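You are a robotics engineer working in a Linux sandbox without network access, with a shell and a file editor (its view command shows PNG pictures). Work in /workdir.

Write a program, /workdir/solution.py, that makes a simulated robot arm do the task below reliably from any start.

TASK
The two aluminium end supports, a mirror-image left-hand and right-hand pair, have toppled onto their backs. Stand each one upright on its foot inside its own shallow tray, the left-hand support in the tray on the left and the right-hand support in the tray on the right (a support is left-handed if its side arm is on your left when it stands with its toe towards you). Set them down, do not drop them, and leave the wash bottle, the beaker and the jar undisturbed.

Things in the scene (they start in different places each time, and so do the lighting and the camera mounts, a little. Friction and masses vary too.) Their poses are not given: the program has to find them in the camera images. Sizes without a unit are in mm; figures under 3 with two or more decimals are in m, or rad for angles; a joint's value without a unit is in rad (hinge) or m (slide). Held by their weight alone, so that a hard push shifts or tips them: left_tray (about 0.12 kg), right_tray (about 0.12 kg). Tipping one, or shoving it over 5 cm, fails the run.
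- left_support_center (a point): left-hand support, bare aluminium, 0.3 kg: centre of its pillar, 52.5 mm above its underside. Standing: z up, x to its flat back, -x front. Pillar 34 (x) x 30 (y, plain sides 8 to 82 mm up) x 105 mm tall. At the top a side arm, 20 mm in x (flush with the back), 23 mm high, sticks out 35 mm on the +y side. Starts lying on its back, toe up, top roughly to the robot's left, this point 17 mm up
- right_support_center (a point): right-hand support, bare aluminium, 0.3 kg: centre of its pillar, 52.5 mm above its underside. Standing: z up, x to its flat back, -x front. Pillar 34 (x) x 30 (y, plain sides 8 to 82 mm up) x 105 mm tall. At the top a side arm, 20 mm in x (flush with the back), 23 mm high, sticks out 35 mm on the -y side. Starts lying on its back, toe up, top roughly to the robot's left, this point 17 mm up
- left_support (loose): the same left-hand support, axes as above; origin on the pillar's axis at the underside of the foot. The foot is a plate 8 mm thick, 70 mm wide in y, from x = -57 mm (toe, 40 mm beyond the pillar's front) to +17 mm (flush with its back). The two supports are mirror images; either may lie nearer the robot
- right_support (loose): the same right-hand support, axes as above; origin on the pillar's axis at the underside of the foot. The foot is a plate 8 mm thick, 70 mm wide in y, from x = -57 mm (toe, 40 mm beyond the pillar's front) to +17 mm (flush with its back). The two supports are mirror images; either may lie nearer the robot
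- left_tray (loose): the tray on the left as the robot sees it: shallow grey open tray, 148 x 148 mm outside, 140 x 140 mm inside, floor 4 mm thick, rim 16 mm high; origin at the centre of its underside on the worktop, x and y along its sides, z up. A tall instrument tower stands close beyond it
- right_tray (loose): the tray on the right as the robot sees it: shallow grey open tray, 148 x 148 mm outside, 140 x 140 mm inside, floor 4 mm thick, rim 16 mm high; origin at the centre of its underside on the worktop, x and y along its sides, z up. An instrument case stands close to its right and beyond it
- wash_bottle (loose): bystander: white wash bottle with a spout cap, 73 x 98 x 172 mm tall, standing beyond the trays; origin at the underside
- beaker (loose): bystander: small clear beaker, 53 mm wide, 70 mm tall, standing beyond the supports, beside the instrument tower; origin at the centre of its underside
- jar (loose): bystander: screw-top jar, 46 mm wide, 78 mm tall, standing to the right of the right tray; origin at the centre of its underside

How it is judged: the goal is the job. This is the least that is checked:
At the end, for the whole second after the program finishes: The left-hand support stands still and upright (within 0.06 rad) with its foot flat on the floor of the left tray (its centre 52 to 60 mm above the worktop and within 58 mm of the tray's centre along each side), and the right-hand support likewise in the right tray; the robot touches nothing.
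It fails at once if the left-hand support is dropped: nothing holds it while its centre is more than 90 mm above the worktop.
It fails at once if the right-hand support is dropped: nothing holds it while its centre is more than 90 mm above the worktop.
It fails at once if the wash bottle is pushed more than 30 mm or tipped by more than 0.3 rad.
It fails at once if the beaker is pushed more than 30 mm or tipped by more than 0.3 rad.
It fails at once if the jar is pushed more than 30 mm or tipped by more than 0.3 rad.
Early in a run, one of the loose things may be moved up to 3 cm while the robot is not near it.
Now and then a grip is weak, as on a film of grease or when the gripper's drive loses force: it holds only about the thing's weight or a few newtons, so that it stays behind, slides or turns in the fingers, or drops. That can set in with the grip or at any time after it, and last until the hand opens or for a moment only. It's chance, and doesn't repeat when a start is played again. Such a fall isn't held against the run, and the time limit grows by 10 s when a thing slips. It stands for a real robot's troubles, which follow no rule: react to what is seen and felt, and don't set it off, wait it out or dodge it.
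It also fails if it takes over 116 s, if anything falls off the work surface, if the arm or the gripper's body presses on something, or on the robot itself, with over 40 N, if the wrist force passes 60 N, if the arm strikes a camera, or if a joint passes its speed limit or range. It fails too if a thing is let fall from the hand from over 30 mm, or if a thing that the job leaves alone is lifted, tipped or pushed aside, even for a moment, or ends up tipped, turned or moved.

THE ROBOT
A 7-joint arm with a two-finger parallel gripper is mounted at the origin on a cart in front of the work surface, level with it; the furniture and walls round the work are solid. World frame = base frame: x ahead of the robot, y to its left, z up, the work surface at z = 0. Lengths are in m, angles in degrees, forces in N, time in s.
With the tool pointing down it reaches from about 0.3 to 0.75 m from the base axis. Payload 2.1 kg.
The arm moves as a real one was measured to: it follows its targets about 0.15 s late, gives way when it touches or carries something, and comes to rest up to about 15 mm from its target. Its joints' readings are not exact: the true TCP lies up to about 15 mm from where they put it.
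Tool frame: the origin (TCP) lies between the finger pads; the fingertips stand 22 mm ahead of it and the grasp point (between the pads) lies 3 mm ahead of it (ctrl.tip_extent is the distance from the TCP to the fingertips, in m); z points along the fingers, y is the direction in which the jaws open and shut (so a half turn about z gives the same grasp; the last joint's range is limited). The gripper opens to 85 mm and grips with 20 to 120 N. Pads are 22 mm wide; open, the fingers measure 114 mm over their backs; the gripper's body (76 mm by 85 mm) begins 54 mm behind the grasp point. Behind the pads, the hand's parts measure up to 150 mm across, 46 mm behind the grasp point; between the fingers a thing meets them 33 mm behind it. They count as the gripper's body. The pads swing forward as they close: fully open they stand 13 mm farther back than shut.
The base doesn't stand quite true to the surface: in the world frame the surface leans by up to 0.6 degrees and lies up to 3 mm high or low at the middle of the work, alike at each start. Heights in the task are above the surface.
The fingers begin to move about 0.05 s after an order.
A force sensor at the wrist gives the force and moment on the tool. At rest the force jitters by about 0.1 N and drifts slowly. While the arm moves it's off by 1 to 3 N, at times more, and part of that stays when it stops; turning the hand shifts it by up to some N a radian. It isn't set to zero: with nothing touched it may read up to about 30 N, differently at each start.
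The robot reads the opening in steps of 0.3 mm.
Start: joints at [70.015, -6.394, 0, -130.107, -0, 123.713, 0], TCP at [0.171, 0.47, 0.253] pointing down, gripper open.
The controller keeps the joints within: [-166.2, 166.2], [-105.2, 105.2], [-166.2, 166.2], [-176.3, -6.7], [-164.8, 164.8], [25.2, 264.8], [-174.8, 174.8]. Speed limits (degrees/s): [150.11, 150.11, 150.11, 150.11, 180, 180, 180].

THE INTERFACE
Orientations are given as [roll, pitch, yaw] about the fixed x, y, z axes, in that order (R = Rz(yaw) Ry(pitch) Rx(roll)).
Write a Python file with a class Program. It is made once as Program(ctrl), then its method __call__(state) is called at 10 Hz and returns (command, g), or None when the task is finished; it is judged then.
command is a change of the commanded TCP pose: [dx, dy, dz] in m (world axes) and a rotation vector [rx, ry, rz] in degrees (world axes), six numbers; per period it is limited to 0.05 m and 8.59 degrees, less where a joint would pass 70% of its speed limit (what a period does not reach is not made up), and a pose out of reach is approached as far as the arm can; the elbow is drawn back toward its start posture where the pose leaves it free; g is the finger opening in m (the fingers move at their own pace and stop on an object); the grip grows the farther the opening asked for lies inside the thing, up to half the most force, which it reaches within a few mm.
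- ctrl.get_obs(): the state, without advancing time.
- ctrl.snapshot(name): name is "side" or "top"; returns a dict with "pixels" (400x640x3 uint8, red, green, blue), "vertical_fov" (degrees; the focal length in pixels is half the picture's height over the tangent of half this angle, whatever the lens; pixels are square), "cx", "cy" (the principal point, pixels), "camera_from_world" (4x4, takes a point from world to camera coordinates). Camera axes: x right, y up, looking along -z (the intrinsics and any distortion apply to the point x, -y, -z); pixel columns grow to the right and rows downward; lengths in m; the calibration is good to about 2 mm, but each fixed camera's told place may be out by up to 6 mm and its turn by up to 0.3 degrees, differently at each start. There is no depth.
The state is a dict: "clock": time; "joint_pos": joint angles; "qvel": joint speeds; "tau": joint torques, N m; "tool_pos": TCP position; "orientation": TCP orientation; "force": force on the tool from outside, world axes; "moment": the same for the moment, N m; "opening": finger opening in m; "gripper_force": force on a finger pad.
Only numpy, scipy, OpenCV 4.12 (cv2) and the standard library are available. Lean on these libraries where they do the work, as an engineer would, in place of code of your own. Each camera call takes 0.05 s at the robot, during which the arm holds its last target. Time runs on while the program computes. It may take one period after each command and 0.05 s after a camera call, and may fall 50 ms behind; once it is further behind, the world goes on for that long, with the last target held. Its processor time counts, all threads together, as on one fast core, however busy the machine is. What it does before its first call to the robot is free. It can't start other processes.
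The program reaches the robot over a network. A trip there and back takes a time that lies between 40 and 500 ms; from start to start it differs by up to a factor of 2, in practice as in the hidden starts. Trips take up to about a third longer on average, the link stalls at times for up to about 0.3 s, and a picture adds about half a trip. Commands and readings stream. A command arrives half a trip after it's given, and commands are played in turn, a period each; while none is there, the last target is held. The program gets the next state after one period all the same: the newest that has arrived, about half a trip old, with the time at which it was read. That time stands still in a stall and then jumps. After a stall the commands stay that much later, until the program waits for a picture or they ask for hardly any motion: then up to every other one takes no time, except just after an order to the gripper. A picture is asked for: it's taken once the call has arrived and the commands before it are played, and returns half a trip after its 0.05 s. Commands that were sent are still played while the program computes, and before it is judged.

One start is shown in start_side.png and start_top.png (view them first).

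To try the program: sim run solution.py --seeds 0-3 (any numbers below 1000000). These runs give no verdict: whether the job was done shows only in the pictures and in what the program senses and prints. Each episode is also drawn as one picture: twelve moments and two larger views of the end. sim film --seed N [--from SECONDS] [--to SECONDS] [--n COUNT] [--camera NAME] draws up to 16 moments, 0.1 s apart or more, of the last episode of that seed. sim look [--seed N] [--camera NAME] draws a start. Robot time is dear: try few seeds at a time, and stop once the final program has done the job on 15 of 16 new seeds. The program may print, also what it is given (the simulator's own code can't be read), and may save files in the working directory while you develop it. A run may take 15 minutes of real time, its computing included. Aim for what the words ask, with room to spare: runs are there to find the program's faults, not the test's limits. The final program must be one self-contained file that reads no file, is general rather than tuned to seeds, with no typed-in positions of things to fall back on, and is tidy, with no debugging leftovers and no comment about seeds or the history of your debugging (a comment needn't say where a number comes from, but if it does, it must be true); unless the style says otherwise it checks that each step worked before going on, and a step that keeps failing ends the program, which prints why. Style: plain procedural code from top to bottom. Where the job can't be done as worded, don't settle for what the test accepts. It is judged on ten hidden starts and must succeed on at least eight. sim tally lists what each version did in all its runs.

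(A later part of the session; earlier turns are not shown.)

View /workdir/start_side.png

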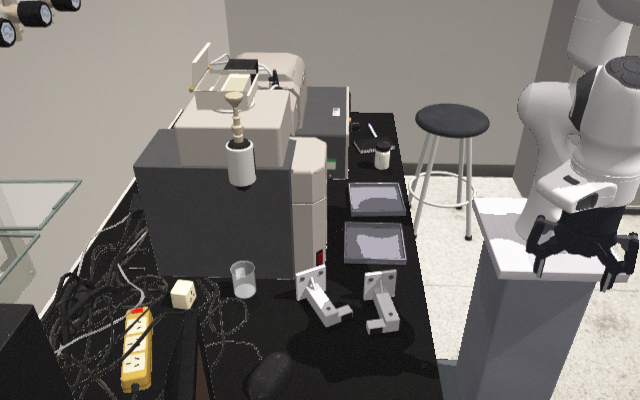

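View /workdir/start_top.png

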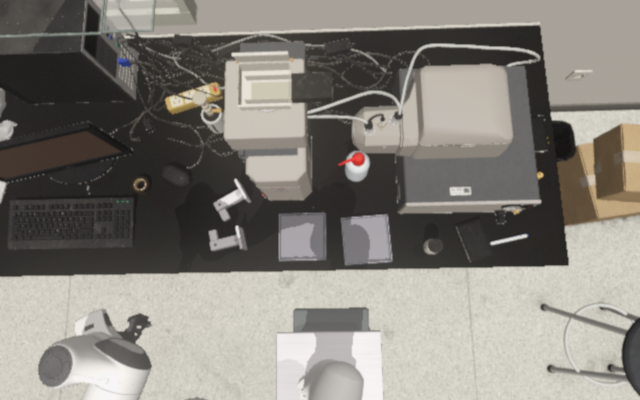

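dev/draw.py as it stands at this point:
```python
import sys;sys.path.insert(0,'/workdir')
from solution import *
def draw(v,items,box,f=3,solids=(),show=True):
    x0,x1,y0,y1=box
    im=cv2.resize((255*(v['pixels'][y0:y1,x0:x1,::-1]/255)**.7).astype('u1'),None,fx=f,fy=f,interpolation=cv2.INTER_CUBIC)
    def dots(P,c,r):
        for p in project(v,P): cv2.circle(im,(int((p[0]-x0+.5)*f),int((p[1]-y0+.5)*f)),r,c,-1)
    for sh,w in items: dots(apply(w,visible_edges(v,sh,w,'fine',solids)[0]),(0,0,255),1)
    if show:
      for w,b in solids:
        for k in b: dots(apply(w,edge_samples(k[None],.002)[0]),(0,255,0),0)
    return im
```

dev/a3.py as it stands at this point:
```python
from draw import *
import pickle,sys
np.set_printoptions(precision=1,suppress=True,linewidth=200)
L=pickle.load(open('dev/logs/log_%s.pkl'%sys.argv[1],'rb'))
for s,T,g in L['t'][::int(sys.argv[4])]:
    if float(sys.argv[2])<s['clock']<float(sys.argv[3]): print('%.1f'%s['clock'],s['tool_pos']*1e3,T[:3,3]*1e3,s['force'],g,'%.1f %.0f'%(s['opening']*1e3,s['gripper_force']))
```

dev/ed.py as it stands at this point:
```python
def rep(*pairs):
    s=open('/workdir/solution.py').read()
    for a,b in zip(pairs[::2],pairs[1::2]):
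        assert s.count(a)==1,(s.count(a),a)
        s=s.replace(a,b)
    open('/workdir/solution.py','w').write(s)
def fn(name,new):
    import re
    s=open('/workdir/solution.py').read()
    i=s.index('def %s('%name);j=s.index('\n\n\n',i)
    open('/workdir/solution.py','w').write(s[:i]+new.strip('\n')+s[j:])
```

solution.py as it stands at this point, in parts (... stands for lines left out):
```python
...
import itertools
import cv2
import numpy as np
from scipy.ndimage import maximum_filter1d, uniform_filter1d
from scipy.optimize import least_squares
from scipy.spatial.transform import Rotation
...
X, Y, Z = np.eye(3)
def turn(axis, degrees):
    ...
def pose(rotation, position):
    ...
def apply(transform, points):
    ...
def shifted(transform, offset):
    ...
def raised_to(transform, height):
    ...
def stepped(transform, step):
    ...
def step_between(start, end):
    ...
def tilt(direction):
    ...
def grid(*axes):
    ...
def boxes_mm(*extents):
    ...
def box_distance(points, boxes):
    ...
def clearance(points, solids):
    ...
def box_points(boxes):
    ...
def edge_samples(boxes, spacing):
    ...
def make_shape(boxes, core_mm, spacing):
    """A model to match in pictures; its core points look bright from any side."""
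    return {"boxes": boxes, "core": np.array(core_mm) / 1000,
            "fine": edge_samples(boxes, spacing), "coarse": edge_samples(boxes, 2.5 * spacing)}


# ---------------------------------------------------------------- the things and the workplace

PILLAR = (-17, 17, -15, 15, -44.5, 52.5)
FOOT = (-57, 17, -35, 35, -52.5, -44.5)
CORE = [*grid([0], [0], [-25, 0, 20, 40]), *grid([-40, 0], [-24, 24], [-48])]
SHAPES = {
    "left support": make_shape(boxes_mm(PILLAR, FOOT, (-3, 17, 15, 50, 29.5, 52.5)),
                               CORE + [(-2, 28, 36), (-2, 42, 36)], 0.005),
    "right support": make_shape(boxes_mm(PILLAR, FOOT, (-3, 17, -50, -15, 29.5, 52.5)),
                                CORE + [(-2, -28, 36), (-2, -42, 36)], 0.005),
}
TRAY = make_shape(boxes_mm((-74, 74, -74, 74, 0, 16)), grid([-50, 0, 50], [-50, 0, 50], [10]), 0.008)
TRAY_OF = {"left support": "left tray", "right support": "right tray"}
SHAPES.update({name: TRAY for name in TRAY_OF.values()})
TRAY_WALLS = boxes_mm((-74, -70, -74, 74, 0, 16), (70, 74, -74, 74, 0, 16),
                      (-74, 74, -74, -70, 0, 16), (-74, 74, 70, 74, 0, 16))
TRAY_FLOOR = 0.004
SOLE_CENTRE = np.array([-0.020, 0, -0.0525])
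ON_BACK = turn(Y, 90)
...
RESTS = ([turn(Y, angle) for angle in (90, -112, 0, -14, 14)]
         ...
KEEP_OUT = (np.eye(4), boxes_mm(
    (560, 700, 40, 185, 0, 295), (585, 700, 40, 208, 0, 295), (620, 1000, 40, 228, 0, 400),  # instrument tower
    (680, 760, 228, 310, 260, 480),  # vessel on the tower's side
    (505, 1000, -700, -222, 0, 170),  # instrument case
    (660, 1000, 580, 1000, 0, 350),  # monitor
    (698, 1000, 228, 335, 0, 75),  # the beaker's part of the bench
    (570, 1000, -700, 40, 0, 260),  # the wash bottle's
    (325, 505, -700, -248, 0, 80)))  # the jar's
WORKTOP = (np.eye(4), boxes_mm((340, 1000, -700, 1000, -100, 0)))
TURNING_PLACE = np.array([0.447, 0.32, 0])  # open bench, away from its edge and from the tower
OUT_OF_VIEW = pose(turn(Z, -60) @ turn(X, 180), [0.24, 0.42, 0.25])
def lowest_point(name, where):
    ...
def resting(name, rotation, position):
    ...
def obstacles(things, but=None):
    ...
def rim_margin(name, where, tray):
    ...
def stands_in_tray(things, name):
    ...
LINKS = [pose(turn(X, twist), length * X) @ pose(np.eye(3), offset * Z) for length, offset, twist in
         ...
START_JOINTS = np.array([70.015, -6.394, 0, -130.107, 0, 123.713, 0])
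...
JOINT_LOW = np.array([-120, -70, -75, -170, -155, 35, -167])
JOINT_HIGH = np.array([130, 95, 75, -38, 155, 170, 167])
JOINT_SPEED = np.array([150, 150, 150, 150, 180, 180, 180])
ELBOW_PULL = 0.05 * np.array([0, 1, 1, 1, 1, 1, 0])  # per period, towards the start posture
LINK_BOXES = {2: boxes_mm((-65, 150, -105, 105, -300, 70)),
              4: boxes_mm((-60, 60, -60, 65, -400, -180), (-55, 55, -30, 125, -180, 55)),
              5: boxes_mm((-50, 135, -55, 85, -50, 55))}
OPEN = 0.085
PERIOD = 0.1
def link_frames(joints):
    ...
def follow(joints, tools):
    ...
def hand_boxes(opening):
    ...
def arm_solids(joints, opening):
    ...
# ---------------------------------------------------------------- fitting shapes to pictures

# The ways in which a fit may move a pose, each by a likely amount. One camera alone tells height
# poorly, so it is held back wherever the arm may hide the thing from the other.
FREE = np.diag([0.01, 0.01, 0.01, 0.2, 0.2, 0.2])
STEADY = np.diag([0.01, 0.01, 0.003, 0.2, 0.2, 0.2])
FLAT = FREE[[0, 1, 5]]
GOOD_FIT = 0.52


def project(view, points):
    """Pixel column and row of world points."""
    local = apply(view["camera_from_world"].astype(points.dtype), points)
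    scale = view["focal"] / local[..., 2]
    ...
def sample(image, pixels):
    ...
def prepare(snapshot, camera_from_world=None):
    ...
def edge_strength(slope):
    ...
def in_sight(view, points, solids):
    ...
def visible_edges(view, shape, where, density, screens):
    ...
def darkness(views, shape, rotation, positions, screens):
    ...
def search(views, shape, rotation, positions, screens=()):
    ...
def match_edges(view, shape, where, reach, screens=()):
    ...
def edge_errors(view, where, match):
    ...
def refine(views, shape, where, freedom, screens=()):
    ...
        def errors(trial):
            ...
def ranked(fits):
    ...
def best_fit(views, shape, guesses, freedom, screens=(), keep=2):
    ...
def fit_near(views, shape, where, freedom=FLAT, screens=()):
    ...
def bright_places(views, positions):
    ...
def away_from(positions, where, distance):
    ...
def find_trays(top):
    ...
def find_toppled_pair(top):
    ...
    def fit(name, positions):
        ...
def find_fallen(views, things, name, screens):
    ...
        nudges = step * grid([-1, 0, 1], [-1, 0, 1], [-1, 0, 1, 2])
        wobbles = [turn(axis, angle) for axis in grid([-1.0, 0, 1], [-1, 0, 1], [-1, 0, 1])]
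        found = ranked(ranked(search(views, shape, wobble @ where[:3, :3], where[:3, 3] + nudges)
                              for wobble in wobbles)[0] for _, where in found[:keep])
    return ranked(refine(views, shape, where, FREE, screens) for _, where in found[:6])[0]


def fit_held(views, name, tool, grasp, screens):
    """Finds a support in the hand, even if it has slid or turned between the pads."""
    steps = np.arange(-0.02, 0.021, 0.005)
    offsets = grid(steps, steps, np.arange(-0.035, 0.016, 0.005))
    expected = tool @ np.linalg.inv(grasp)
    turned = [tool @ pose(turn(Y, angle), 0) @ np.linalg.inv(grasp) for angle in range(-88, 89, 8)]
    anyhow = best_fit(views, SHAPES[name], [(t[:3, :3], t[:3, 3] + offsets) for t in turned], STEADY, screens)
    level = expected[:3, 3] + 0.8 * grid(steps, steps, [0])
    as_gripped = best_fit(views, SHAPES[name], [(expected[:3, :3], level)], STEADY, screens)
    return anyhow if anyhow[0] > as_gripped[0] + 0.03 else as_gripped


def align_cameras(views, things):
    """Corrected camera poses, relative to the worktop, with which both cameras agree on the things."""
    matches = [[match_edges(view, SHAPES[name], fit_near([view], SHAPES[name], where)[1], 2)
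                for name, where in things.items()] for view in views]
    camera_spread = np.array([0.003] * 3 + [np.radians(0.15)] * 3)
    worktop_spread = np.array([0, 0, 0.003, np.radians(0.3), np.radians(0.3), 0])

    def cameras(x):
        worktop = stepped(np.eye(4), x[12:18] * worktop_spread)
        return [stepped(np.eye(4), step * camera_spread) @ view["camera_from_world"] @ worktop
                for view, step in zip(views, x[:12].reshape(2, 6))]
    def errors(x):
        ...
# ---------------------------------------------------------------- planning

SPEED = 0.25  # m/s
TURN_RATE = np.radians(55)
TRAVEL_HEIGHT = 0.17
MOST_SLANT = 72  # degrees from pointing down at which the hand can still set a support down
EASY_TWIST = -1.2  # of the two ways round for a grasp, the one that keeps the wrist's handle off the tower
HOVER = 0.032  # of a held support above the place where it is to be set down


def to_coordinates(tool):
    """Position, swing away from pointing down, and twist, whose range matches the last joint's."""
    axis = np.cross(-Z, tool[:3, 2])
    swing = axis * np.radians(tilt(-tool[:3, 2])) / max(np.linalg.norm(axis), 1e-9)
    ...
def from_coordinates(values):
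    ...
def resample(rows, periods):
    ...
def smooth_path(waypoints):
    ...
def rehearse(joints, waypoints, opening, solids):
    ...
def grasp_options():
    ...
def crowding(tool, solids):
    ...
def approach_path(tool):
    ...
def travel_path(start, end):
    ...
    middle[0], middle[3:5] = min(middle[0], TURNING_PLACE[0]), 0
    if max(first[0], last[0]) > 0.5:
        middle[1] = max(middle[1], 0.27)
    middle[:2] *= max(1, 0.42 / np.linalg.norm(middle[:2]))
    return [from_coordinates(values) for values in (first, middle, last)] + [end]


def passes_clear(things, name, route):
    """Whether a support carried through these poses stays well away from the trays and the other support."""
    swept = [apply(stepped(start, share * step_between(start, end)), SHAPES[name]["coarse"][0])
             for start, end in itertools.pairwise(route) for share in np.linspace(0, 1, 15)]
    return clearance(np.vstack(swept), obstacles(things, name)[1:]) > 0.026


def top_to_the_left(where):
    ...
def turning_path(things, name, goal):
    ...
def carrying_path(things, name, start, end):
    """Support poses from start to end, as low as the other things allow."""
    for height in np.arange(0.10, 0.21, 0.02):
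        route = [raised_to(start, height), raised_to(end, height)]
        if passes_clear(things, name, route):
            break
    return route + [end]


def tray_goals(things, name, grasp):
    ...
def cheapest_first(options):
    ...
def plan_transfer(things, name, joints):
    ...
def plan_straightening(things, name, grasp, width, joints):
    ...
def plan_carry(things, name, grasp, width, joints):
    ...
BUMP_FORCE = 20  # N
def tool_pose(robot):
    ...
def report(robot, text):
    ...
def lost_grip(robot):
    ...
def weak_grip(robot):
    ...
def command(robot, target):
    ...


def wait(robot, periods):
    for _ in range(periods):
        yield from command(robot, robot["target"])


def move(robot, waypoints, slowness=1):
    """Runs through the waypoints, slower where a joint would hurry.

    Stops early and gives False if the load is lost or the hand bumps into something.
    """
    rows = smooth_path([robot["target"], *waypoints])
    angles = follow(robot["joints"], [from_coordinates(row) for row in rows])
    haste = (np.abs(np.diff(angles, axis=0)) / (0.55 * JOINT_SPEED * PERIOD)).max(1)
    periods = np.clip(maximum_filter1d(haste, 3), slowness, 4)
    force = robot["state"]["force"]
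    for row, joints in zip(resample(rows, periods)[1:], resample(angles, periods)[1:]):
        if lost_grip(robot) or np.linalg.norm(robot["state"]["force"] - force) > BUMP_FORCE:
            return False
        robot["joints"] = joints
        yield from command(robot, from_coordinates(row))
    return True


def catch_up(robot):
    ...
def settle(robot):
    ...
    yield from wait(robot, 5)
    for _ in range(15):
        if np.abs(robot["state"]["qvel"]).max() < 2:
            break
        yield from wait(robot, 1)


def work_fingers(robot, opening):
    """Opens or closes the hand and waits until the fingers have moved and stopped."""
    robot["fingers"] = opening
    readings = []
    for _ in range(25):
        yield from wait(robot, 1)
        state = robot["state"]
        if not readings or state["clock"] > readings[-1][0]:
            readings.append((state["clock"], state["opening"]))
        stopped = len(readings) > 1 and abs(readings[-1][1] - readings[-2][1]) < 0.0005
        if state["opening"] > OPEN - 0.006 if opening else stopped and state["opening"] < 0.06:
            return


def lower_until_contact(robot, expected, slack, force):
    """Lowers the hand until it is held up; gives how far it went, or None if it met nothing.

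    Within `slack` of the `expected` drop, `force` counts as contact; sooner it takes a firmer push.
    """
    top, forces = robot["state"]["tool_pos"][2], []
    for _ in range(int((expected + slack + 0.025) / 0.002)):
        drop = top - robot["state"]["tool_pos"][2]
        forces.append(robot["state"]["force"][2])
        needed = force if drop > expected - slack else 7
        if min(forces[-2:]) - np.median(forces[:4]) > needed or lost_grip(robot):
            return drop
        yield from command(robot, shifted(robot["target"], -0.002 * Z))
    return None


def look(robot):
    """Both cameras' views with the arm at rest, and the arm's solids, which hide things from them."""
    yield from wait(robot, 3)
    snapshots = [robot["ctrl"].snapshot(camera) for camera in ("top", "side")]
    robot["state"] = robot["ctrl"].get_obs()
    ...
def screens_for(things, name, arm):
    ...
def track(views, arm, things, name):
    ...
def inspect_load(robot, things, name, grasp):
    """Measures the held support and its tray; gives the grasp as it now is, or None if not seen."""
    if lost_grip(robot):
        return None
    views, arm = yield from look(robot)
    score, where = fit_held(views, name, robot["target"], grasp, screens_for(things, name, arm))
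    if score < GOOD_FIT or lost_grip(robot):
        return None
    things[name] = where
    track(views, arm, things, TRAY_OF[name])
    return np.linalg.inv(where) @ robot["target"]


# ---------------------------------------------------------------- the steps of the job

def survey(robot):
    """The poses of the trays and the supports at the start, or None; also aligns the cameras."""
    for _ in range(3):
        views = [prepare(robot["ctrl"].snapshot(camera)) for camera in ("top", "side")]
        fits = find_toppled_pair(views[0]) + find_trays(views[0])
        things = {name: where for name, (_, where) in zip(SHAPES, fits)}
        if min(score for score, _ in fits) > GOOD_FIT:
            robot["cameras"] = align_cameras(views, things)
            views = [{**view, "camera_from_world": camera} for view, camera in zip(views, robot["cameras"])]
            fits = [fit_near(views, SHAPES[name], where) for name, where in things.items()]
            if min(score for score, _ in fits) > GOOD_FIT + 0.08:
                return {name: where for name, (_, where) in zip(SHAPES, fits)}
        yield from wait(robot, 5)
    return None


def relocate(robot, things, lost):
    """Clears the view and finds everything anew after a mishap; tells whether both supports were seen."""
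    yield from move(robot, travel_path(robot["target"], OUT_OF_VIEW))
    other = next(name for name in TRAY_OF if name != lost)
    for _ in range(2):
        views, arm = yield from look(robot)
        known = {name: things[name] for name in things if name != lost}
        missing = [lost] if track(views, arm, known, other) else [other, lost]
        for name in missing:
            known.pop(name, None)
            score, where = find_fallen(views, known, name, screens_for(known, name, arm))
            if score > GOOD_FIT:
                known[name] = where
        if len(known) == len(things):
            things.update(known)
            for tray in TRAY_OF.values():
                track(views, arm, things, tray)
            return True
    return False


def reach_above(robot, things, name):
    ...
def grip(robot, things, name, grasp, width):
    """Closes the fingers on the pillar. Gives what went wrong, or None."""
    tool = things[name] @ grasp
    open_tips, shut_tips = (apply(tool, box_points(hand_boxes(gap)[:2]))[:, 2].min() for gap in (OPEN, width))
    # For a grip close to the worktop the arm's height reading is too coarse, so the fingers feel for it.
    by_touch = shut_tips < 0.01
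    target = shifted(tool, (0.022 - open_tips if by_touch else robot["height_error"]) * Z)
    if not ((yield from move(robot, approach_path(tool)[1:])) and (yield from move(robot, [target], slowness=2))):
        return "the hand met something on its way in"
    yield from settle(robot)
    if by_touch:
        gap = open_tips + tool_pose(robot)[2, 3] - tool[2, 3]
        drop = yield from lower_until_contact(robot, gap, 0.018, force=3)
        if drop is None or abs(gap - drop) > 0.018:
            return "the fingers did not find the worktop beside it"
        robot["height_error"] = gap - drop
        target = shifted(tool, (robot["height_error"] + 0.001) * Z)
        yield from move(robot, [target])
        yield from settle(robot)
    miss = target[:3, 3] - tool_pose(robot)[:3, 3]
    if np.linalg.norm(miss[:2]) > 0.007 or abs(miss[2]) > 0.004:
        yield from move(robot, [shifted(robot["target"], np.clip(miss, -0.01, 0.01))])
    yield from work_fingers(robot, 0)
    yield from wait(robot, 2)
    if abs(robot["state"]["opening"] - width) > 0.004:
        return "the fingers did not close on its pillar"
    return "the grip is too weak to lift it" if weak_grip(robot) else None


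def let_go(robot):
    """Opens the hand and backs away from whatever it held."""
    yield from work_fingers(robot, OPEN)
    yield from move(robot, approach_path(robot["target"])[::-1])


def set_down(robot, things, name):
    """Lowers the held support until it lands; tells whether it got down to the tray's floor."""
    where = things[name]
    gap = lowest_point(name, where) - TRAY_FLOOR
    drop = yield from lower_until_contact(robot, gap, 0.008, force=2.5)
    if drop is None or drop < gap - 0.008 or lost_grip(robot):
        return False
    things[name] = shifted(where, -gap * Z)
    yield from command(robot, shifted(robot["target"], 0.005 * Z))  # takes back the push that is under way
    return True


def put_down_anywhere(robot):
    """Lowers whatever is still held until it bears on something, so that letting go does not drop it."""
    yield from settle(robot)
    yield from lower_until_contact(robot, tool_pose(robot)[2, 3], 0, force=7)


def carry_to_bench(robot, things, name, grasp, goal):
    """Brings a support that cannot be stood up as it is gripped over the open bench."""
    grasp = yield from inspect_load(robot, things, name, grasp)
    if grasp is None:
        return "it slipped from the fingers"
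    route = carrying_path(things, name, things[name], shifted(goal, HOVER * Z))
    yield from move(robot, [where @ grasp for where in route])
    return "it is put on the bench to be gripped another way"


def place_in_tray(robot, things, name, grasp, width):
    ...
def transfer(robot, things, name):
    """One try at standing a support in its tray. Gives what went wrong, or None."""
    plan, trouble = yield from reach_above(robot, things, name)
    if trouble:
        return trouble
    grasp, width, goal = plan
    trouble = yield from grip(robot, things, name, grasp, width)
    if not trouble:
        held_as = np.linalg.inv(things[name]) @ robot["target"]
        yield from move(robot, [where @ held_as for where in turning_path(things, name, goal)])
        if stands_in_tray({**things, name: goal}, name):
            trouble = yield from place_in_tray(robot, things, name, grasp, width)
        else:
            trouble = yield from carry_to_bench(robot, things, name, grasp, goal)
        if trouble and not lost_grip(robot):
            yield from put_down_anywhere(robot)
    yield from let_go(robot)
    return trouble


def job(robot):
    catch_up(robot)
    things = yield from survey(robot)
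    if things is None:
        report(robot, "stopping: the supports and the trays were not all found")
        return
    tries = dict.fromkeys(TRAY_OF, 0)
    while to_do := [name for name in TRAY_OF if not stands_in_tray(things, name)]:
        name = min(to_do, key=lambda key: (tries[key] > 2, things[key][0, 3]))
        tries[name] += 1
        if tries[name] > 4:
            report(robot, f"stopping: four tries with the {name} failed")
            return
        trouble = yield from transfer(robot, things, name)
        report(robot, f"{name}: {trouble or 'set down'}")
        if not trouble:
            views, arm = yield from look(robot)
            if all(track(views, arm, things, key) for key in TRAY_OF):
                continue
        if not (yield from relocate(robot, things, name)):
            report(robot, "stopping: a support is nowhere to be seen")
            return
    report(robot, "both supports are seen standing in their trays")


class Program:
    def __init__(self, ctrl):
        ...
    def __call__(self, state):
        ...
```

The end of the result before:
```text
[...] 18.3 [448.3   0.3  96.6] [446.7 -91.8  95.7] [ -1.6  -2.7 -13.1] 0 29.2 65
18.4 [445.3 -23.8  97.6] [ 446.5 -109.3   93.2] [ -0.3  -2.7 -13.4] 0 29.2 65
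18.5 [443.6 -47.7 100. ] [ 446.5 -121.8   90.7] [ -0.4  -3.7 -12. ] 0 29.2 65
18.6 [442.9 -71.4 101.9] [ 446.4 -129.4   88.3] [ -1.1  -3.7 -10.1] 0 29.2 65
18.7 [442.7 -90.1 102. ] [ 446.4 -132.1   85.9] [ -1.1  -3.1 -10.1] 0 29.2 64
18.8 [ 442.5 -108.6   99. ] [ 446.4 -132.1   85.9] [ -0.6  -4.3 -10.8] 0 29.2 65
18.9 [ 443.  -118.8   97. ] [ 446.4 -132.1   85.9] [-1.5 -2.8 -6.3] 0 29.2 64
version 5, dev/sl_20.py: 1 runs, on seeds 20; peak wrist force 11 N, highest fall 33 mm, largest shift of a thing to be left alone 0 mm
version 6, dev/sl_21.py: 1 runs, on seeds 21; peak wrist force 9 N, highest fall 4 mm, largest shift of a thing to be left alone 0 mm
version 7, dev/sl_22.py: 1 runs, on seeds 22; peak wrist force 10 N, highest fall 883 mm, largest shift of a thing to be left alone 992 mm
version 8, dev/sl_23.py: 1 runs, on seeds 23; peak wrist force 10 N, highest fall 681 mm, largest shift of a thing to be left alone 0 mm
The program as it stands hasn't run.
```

```bash
cd /workdir; cat > dev/a4.py <<'E'
from draw import *
import pickle,sys
rows=[]
for a in sys.argv[1:]:
    f,ks=a.split(':');L=pickle.load(open('dev/logs/log_%s.pkl'%f,'rb'));r=[]
    for k in ks.split(','):
        st,raw,th=L['looks'][int(k)]
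        for v in map(prepare,raw):
            u,w=project(v,st['tool_pos']).astype(int);r.append(draw(v,[],(u-40,u+40,w-40,w+40),6))
    rows.append(np.hstack(r))
cv2.imwrite('dev/o.png',np.vstack(rows))
E
python3 dev/a4.py 183730:6,7 287388:2,3 14735:7,8
```

View /workdir/dev/o.png

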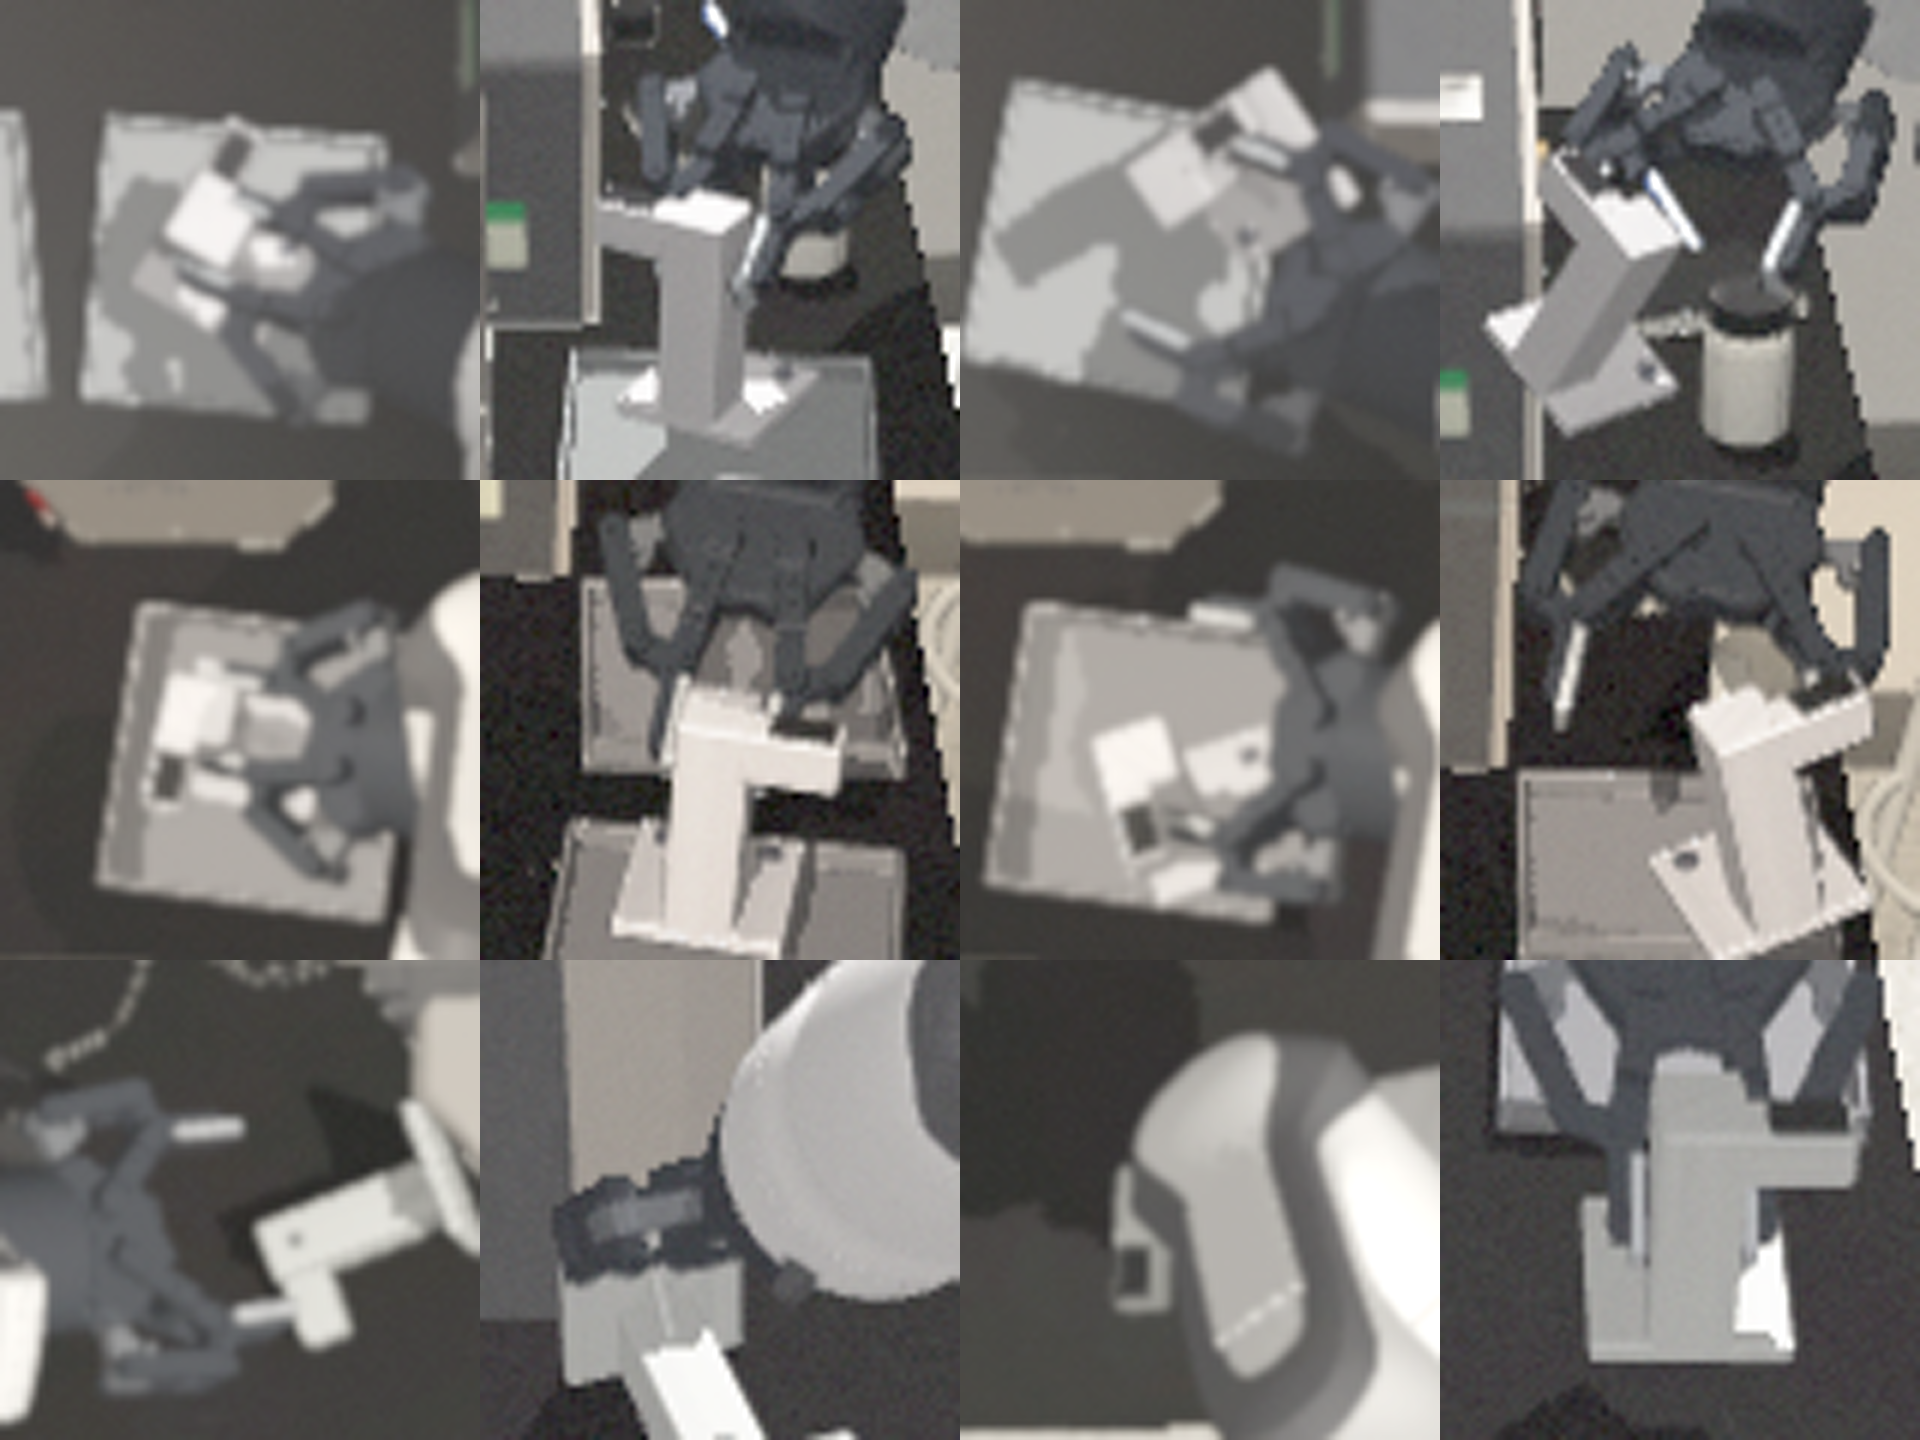

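```bash
cd /workdir; python3 dev/a3.py 287388 20.6 25 1; echo; python3 dev/a3.py 183730 44.4 46.6 1
```

```text
20.7 [442.2  77.3  90.6] [452.   75.5  79. ] [-9.6  3.4 -4.7] 0 29.2 64
20.8 [442.1  77.5  89. ] [452.   75.5  77. ] [-9.5  3.8 -4.7] 0 29.2 64
20.9 [442.   77.7  87.3] [452.   75.5  75. ] [-9.6  3.4 -4.6] 0 29.2 64
21.0 [442.4  78.2  86.1] [452.   75.5  73. ] [-10.1   3.5  -1.8] 0 29.2 64
21.1 [442.9  78.5  85.9] [452.   75.5  78. ] [-10.2   3.6  -0.8] 0 29.2 64
21.2 [443.   78.7  85.7] [452.   75.5  78. ] [-10.7   3.6   0.7] 0.085 29.2 64
21.3 [443.1  78.9  85.5] [452.   75.5  78. ] [-11.2   3.2   2.6] 0.085 29.2 63
21.4 [443.4  78.9  85.5] [452.   75.5  78. ] [-10.9   3.1   0.7] 0.085 29.2 64
21.5 [444.   78.3  85.2] [452.   75.5  78. ] [-8.7  3.3 -4.4] 0.085 42.4 1
21.6 [443.8  78.2  84.3] [452.   75.5  78. ] [-9.5  3.4 -4.5] 0.085 57.3 2
21.7 [443.5  78.4  83.5] [452.   75.5  78. ] [-9.4  3.3 -4.8] 0.085 71.5 2
21.8 [443.5  78.5  83.1] [451.2  72.2  80.8] [-9.5  3.3 -4.8] 0.085 83.4 2
21.9 [443.7  78.5  83.2] [449.8  65.7  86.2] [-9.3  3.4 -4.7] 0.085 85.1 2
22.0 [443.9  78.4  83.3] [448.1  58.1  95.5] [-9.5  3.4 -4.8] 0.085 85.1 2
22.1 [444.1  78.1  83.4] [446.4  50.5 109.2] [-9.6  3.5 -4.8] 0.085 85.1 2
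22.2 [445.1  75.6  83.7] [444.7  42.9 127.1] [-10.3   4.4  -4.5] 0.085 85.1 2
22.3 [446.8  69.3  84.7] [443.7  38.6 146.7] [-9.2  4.9 -6.1] 0.085 85.1 2
22.4 [448.4  59.6  88.7] [443.5  37.6 163.5] [-8.5  4.3 -6. ] 0.085 85.1 2
22.5 [450.   50.9  98.4] [443.5  37.6 176.5] [-9.9  3.3 -7.2] 0.085 85.1 2
22.6 [451.7  42.1 117.6] [443.5  37.6 185.2] [-10.1   3.4  -6. ] 0.085 85.1 2
22.7 [453.4  36.9 139.9] [443.5  37.6 189.5] [-9.5  2.6 -4.3] 0.085 85.1 2
22.8 [454.2  35.7 160.9] [443.5  37.6 189.5] [-9.8  3.2 -4.1] 0.085 85.1 2
22.9 [452.9  37.  175.4] [443.5  37.6 189.5] [-9.   3.6 -4.5] 0.085 85.1 2
23.0 [450.4  38.2 185.6] [443.5  37.6 189.5] [-9.5  4.5 -3.9] 0.085 85.1 2
23.1 [448.6  38.4 189.3] [446.2  37.5 188.1] [-9.7  3.1 -4.4] 0.085 85.1 2
23.8 [446.2  37.5 188.1] [446.2  37.5 188.1] [-9.4  3.6 -5.2] 0.085 85.1 2
23.9 [446.2  37.5 188.1] [446.   37.9 188.2] [-9.4  3.6 -5.1] 0.085 85.1 2
24.0 [445.9  37.4 188. ] [443.6  42.6 188.9] [-9.2  3.6 -5.2] 0.085 85.1 2
24.1 [444.6  37.6 187.4] [439.2  51.7 190.4] [-9.4  2.8 -5.4] 0.085 85.1 2
24.2 [442.3  39.  187.9] [432.6  65.  192.5] [-9.1  3.2 -5.8] 0.085 85.1 2
24.3 [442.3  40.7 189.2] [423.8  82.6 195.3] [-9.2  1.9 -5.7] 0.085 85.1 2
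24.4 [443.1  46.7 191.4] [413.2 104.2 198.7] [-9.   1.5 -5.3] 0.085 85.1 2
24.5 [440.9  59.2 193.8] [402.5 125.7 202.1] [-7.   1.  -4.3] 0.085 85.1 2
24.6 [434.5  76.9 196.4] [391.9 147.3 205.5] [-8.7  2.  -4.8] 0.085 85.1 1
24.7 [425.   97.5 200.6] [381.2 168.8 208.9] [-9.   3.1 -1.6] 0.085 85.1 0
24.8 [413.7 119.3 206.5] [370.6 190.3 212.3] [-8.9  1.9 -2.8] 0.085 85.1 0
24.9 [400.8 141.4 211.6] [359.6 211.7 215.7] [-9.5  1.8 -1.6] 0.085 85.1 0

44.4 [ 452.9 -105.2   88.5] [ 454.7 -106.8   75.9] [-3.4  3.3 -4. ] 0 29.5 65
44.5 [ 452.9 -105.2   86.3] [ 454.7 -106.8   73.9] [-3.4  3.1 -4. ] 0 29.5 65
44.6 [ 452.9 -105.2   84.3] [ 454.7 -106.8   71.9] [-3.5  3.6 -3.9] 0 29.5 65
44.7 [ 453.2 -104.9   83.2] [ 454.7 -106.8   69.9] [-4.2  3.2 -0.4] 0 29.5 65
44.8 [ 453.7 -105.1   83.4] [ 454.7 -106.8   74.9] [-4.3  3.1 -0.7] 0 29.5 65
44.9 [ 453.8 -104.9   83.2] [ 454.7 -106.8   74.9] [-4.6  2.9  1.6] 0.085 29.5 65
45.0 [ 453.8 -104.8   83. ] [ 454.7 -106.8   74.9] [-5.   2.8  3.3] 0.085 29.5 64
45.1 [ 454.1 -105.    83.2] [ 454.7 -106.8   74.9] [-4.8  2.5  1.1] 0.085 29.8 44
45.2 [ 454.6 -105.5   82. ] [ 454.7 -106.8   74.9] [-3.4  2.5 -2.6] 0.085 43.7 1
45.3 [ 454.8 -105.1   80.8] [ 454.7 -106.8   74.9] [-3.4  3.3 -3.3] 0.085 58.6 1
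45.4 [ 455.1 -104.9   80.2] [ 454.7 -106.8   74.9] [-3.4  3.2 -4. ] 0.085 72.9 2
45.5 [ 455.3 -105.1   79.9] [ 453.2 -110.1   77.3] [-3.1  2.9 -3.2] 0.085 84.8 1
45.6 [ 455.5 -105.5   80.2] [ 450.1 -116.6   82.1] [-4.   3.1 -4. ] 0.085 85.1 2
45.7 [ 455.7 -105.6   80.3] [ 446.5 -124.2   90.6] [-3.6  3.1 -4. ] 0.085 85.1 2
45.8 [ 455.8 -106.    80.4] [ 443.  -131.7  103.5] [-3.1  3.5 -4. ] 0.085 85.1 2
45.9 [ 455.  -109.    80.6] [ 439.4 -139.3  120.6] [-3.7  4.6 -4. ] 0.085 85.1 2
46.0 [ 453.8 -116.1   81.1] [ 437.4 -143.5  139.8] [-3.5  4.6 -3.7] 0.085 85.1 1
46.1 [ 452.1 -127.4   85.2] [ 436.9 -144.5  156.5] [-3.2  4.2 -5.6] 0.085 85.1 3
46.2 [ 450.6 -136.7   96.3] [ 436.9 -144.5  169.5] [-5.4  3.6 -5.4] 0.085 85.1 1
46.3 [ 449.1 -144.9  113.8] [ 436.9 -144.5  178.2] [-3.5  2.2 -4.7] 0.085 85.1 1
46.4 [ 448.4 -150.4  135.1] [ 436.9 -144.5  182.5] [-4.1  2.4 -3.9] 0.085 85.1 2
46.5 [ 449.2 -152.2  155.4] [ 436.9 -144.5  182.5] [-3.4  2.  -3.5] 0.085 85.1 2
```

```bash
cd /workdir/dev; python3 - <<'E'
from ed import *
fn('work_fingers','''
def work_fingers(robot, opening):
    """Opens or closes the hand and waits until the fingers have got there or stopped on something."""
    robot["fingers"] = opening
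    first = last = robot["state"]
    for _ in range(25):
        yield from wait(robot, 1)
        state = robot["state"]
        stopped = state["clock"] > last["clock"] and abs(state["opening"] - last["opening"]) < 0.0005
        if stopped and (abs(state["opening"] - first["opening"]) > 0.003 or abs(state["opening"] - opening) < 0.003):
            return
        last = state
''')
fn('lower_until_contact','''
def lower_until_contact(robot, expected, slack, force):
    """Lowers the hand straight down until it is held up; gives how far it went, or None if it met nothing.

    Within `slack` of the `expected` drop, `force` counts as contact; sooner it takes a firm push.
    """
    start, forces = robot["state"]["tool_pos"], []
    for _ in range(int((expected + slack + 0.04) / 0.002)):
        back = start - robot["state"]["tool_pos"]
        forces.append(robot["state"]["force"][2])
        needed = force if back[2] > expected - slack else max(force, 7)
        if min(forces[-2:]) - np.median(forces[:4]) > needed or lost_grip(robot):
            return back[2]
        yield from command(robot, shifted(robot["target"], np.r_[0.1 * back[:2], -0.002]))
    return None
''')
fn('let_go','''
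def let_go(robot):
    """Opens the hand and backs away; tells whether it came free.

    A support that has slid down can jam on a pad by its side arm. The loosened fingers are then
    pushed down the pillar to strip it off.
    """
    held = robot["state"]["opening"]
    if robot["fingers"] == 0 and 0.02 < held < 0.04:
        for _ in range(3):
            yield from work_fingers(robot, held + 0.022)
            if robot["state"]["gripper_force"] < 0.5:
                break
            report(robot, "freeing a jammed finger")
            yield from work_fingers(robot, held + 0.005)
            before = robot["state"]
            for _ in range(25):
                state = robot["state"]
                if before["tool_pos"][2] - state["tool_pos"][2] > 0.01 or state["force"][2] - before["force"][2] > 18:
                    break
                yield from command(robot, shifted(robot["target"], -0.002 * Z))
            yield from settle(robot)
            yield from move(robot, [shifted(tool_pose(robot), -0.004 * Z)], guarded=False)
        else:
            return False
    yield from work_fingers(robot, OPEN)
    yield from move(robot, approach_path(robot["target"])[::-1], guarded=False)
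    return True
''')
rep('slowness=1):','slowness=1, guarded=True):',
'''    Stops early and gives False if the load is lost or the hand bumps into something.''','''    Stops early and gives False if the load is lost or, when guarded, the hand bumps into something.''',
'or np.linalg.norm(robot["state"]["force"] - force) > BUMP_FORCE:','or guarded and np.linalg.norm(robot["state"]["force"] - force) > BUMP_FORCE:',
'''    yield from let_go(robot)
    return trouble''','''    return trouble if (yield from let_go(robot)) else JAMMED''',
'''def survey(robot)''','''JAMMED = "it is jammed on a finger"


def survey(robot)''',
'''        if not trouble:
            views, arm = yield from look(robot)
            if all(track(views, arm, things, key) for key in TRAY_OF):''','''        if trouble == JAMMED:
            report(robot, "stopping: the hand cannot leave without dragging it along")
            return
        if not trouble:
            views, arm = yield from look(robot)
            if all(track(views, arm, things, key) for key in things):''',
'stopping: a support is nowhere','stopping: a support or a tray is nowhere',
'''            for tray in TRAY_OF.values():
                track(views, arm, things, tray)
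            return True
''','''            if all(track(views, arm, things, tray) for tray in TRAY_OF.values()):
                return True
''','tells whether both supports were seen.','tells whether all was seen.',
'GOOD_FIT = 0.52','GOOD_FIT = 0.62\nFAIR_FIT = 0.52  # enough for a first guess, or where touch confirms that the thing is there',
'if score < GOOD_FIT or lost_grip','if score < FAIR_FIT or lost_grip',
'''        if min(score for score, _ in fits) > GOOD_FIT:
''','''        if min(score for score, _ in fits) > FAIR_FIT:
''','GOOD_FIT + 0.08','GOOD_FIT',
'''def passes_clear(things, name, route):
    """Whether a support carried through these poses stays well away from the trays and the other support."""''',
'''def passes_clear(things, name, route):
    """Whether a support carried through these poses stays away from the trays and the other support."""''',
'''    """Support poses from start to end, as low as the other things allow."""
    for height in np.arange(0.10, 0.21, 0.02):
        route = [raised_to(start, height), raised_to(end, height)]
        if passes_clear(things, name, route):''','''    """Support poses from start to end, as low as the other things allow even if it slides down."""
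    for height in np.arange(0.125, 0.23, 0.02):
        route = [raised_to(start, height), raised_to(end, height)]
        if passes_clear(things, name, [shifted(where, -SLIDE * Z) for where in route]):''',
'HOVER = 0.032','SLIDE = 0.03  # of a support down through a weak grip, until its side arm catches on a finger\nHOVER = 0.032')
fn('fit_held','''
def fit_held(views, name, tool, grasp, screens):
    """Finds a support in the hand, even if it has slid down or turned between the pads.

    Of fits that are about as good, the one that needs the least slip is taken.
    """
    def guesses(angles, reach, heights):
        steps = np.arange(-reach, reach + 0.001, 0.004)
        turned = [tool @ pose(turn(Y, angle), 0) @ np.linalg.inv(grasp) for angle in angles]
        return [(where[:3, :3], where[:3, 3] + grid(steps, steps, heights)) for where in turned]

    slides = np.arange(-0.044, 0.029, 0.004)
    fits = [best_fit(views, SHAPES[name], options, STEADY, screens) for options in
            (guesses([0], 0.016, [0]), guesses(range(-16, 17, 8), 0.012, slides),
             guesses(range(-88, 89, 8), 0.024, slides))]
    best = max(score for score, _ in fits)
    return next(fit for fit in fits if fit[0] > best - 0.04)
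''')
E
cd ..; cat > dev/t9.py <<'E'
from draw import *
import pickle,time
np.set_printoptions(precision=1,suppress=True)
for f,ks,n in(('14735',(8,9,10,11),'left support'),('183730',(5,6),'right support'),('1823',(1,2),'right support'),('287388',(1,2),'left support')):
    L=pickle.load(open('dev/logs/log_%s.pkl'%f,'rb'));g=pose(turn(Y,135 if f in('14735','1823') else 125),[-.01,0,-.005])
    for k in ks:
        st,raw,th=L['looks'][k];V=[prepare(v) for v in raw];arm=arm_solids(st['joint_pos'],st['opening']);T=arm[-1][0];t=time.process_time()
        sc,w=fit_held(V,n,T,g,screens_for(th,n,arm));print(f,k,'%.2f'%sc,w[:3,3]*1e3,step_between(T@np.linalg.inv(g),w)*[1e3,1e3,1e3,57,57,57],'%.2f'%(time.process_time()-t));g=np.linalg.inv(w)@T
E
OPENBLAS_NUM_THREADS=1 python3 dev/t9.py
cat > dev/sl.sh <<'E'
cd /workdir; (echo "GRIP,AT,DUR=$2"; cat dev/slip.py) > dev/s_$1.py; cat solution.py dev/hook.py dev/s_$1.py > dev/sl_$1.py; sim run dev/sl_$1.py --seeds $1 | cut -c1-150; mv log_*.pkl dev/logs
E
bash dev/sl.sh 23 1,33,1
```

```text
14735 8 0.72 [443.6 310.3 108. ] [-1.2 -0.4 -0.5  1.   1.2 -1.3] 0.36
14735 9 0.70 [441.6 111.3 107.6] [ 3.8  2.   0.6  0.  -0.4 -0.3] 0.42
14735 10 0.73 [441.1 114.4  79.5] [ 0.3  0.7  1.4 -0.4 -0.2 -0.5] 0.48
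14735 11 0.71 [431.7  87.3  84.1] [-0.  -1.8 -1.5  0.1  0.1  0.6] 0.46
183730 5 0.81 [437.5 318.4  72.7] [ -3.1   9.8 -30.8   0.5  -2.   -2.4] 0.41
183730 6 0.76 [464.  -88.4  90.2] [ 2.4 -2.9 -1.1 -1.  -0.2  1. ] 0.53
1823 1 0.79 [443.  311.1 106.3] [-6.6 -1.1 -2.1  0.5  0.8  0.5] 0.33
1823 2 0.80 [458.4 -99.7  63.1] [ 14.7  14.4 -37.    6.5  -6.1   2.3] 0.46
287388 1 0.81 [439.8 317.9  71.6] [ -5.3   9.4 -34.2   2.8   3.5  -0.8] 0.45
287388 2 0.80 [457.1  96.9  90.7] [ 4.3  1.3  1.9  0.9  0.2 -0.1] 0.51
seed 23: ran (55.25 s, 5.12 s of it while the program computed)
  peaks (forces smoothed over 0.04 s; joint_speed as a share of its limit): {'wrist_N': 12.86, 'joint_speed': 0.53}
  printed:
       [0.0] plan left support [428.7 323.5  17. ] tilt 90.0 yaw 97 0.18s ('slant 55', 0.03, '[447.3  94.3  56.5] tilt 0.0 yaw 80')
    log_287388.pkl
       [5.9] near 0.83 tray [ 429.4 -142.4    0. ] tilt 0.0 yaw 0 moved [-14.   -9.2   0. ]
       [10.5] lower exp 28.1 got 25.4
       [14.8] LOOSEN [449.1 302.1  95.2]
       [16.0] held 0.82 [440.2 318.8  74.1] tilt 4.8 yaw 88 dev [ -5.   10.2 -31.7   4.7   3.2  -1.4] q [  12.   15.    9. -137.   82.  135.   40.] gf
       [19.3] held 0.80 [449.9  97.8  90.4] tilt 1.2 yaw 81 dev [ 4.4  1.2 -0.  -0.8  0.8  0.2] q [  -5.    7.   -5. -145.   70.  123.   31.] gf 64
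       [22.3] lower exp 33.2 got 31.9
     22.9 s: freeing a jammed finger
     27.5 s: left support: set down
       [28.3] plan right support [598.7 338.3  14.3] tilt 90.7 yaw 100 0.20s ('slant 45', 0.03, '[ 436.5 -124.8   56.5] tilt 0.0 yaw 70')
       [37.2] lower exp 21.6 got 16.5
       [43.3] held 0.81 [439.8 313.  103.4] tilt 5.3 yaw 90 dev [-3.4  4.6 -1.7 -1.9  1.8 -2.6] q [  17.   14.    6. -136.   73.  140.   48.] gf 59
       [47.9] held 0.80 [ 437.1 -118.5   89.9] tilt 3.4 yaw 69 dev [ 5.2  0.5 -1.4  0.9 -1.  -1.3] q [ -24.   18.  -13. -134.   56.  114.   28.] gf 59
       [50.4] lower exp 29.8 got 26.6
     52.6 s: right support: set down
     53.4 s: both supports are seen standing in their trays
       END left support [450.8  99.6  58.6] tilt 0.2 yaw 81 margin 26
       END right support [ 440.  -116.7   58.9] tilt 0.9 yaw 68 margin 17
seed 23 drawn, picture: /workdir/pics/film_30_23.png
1 run
```

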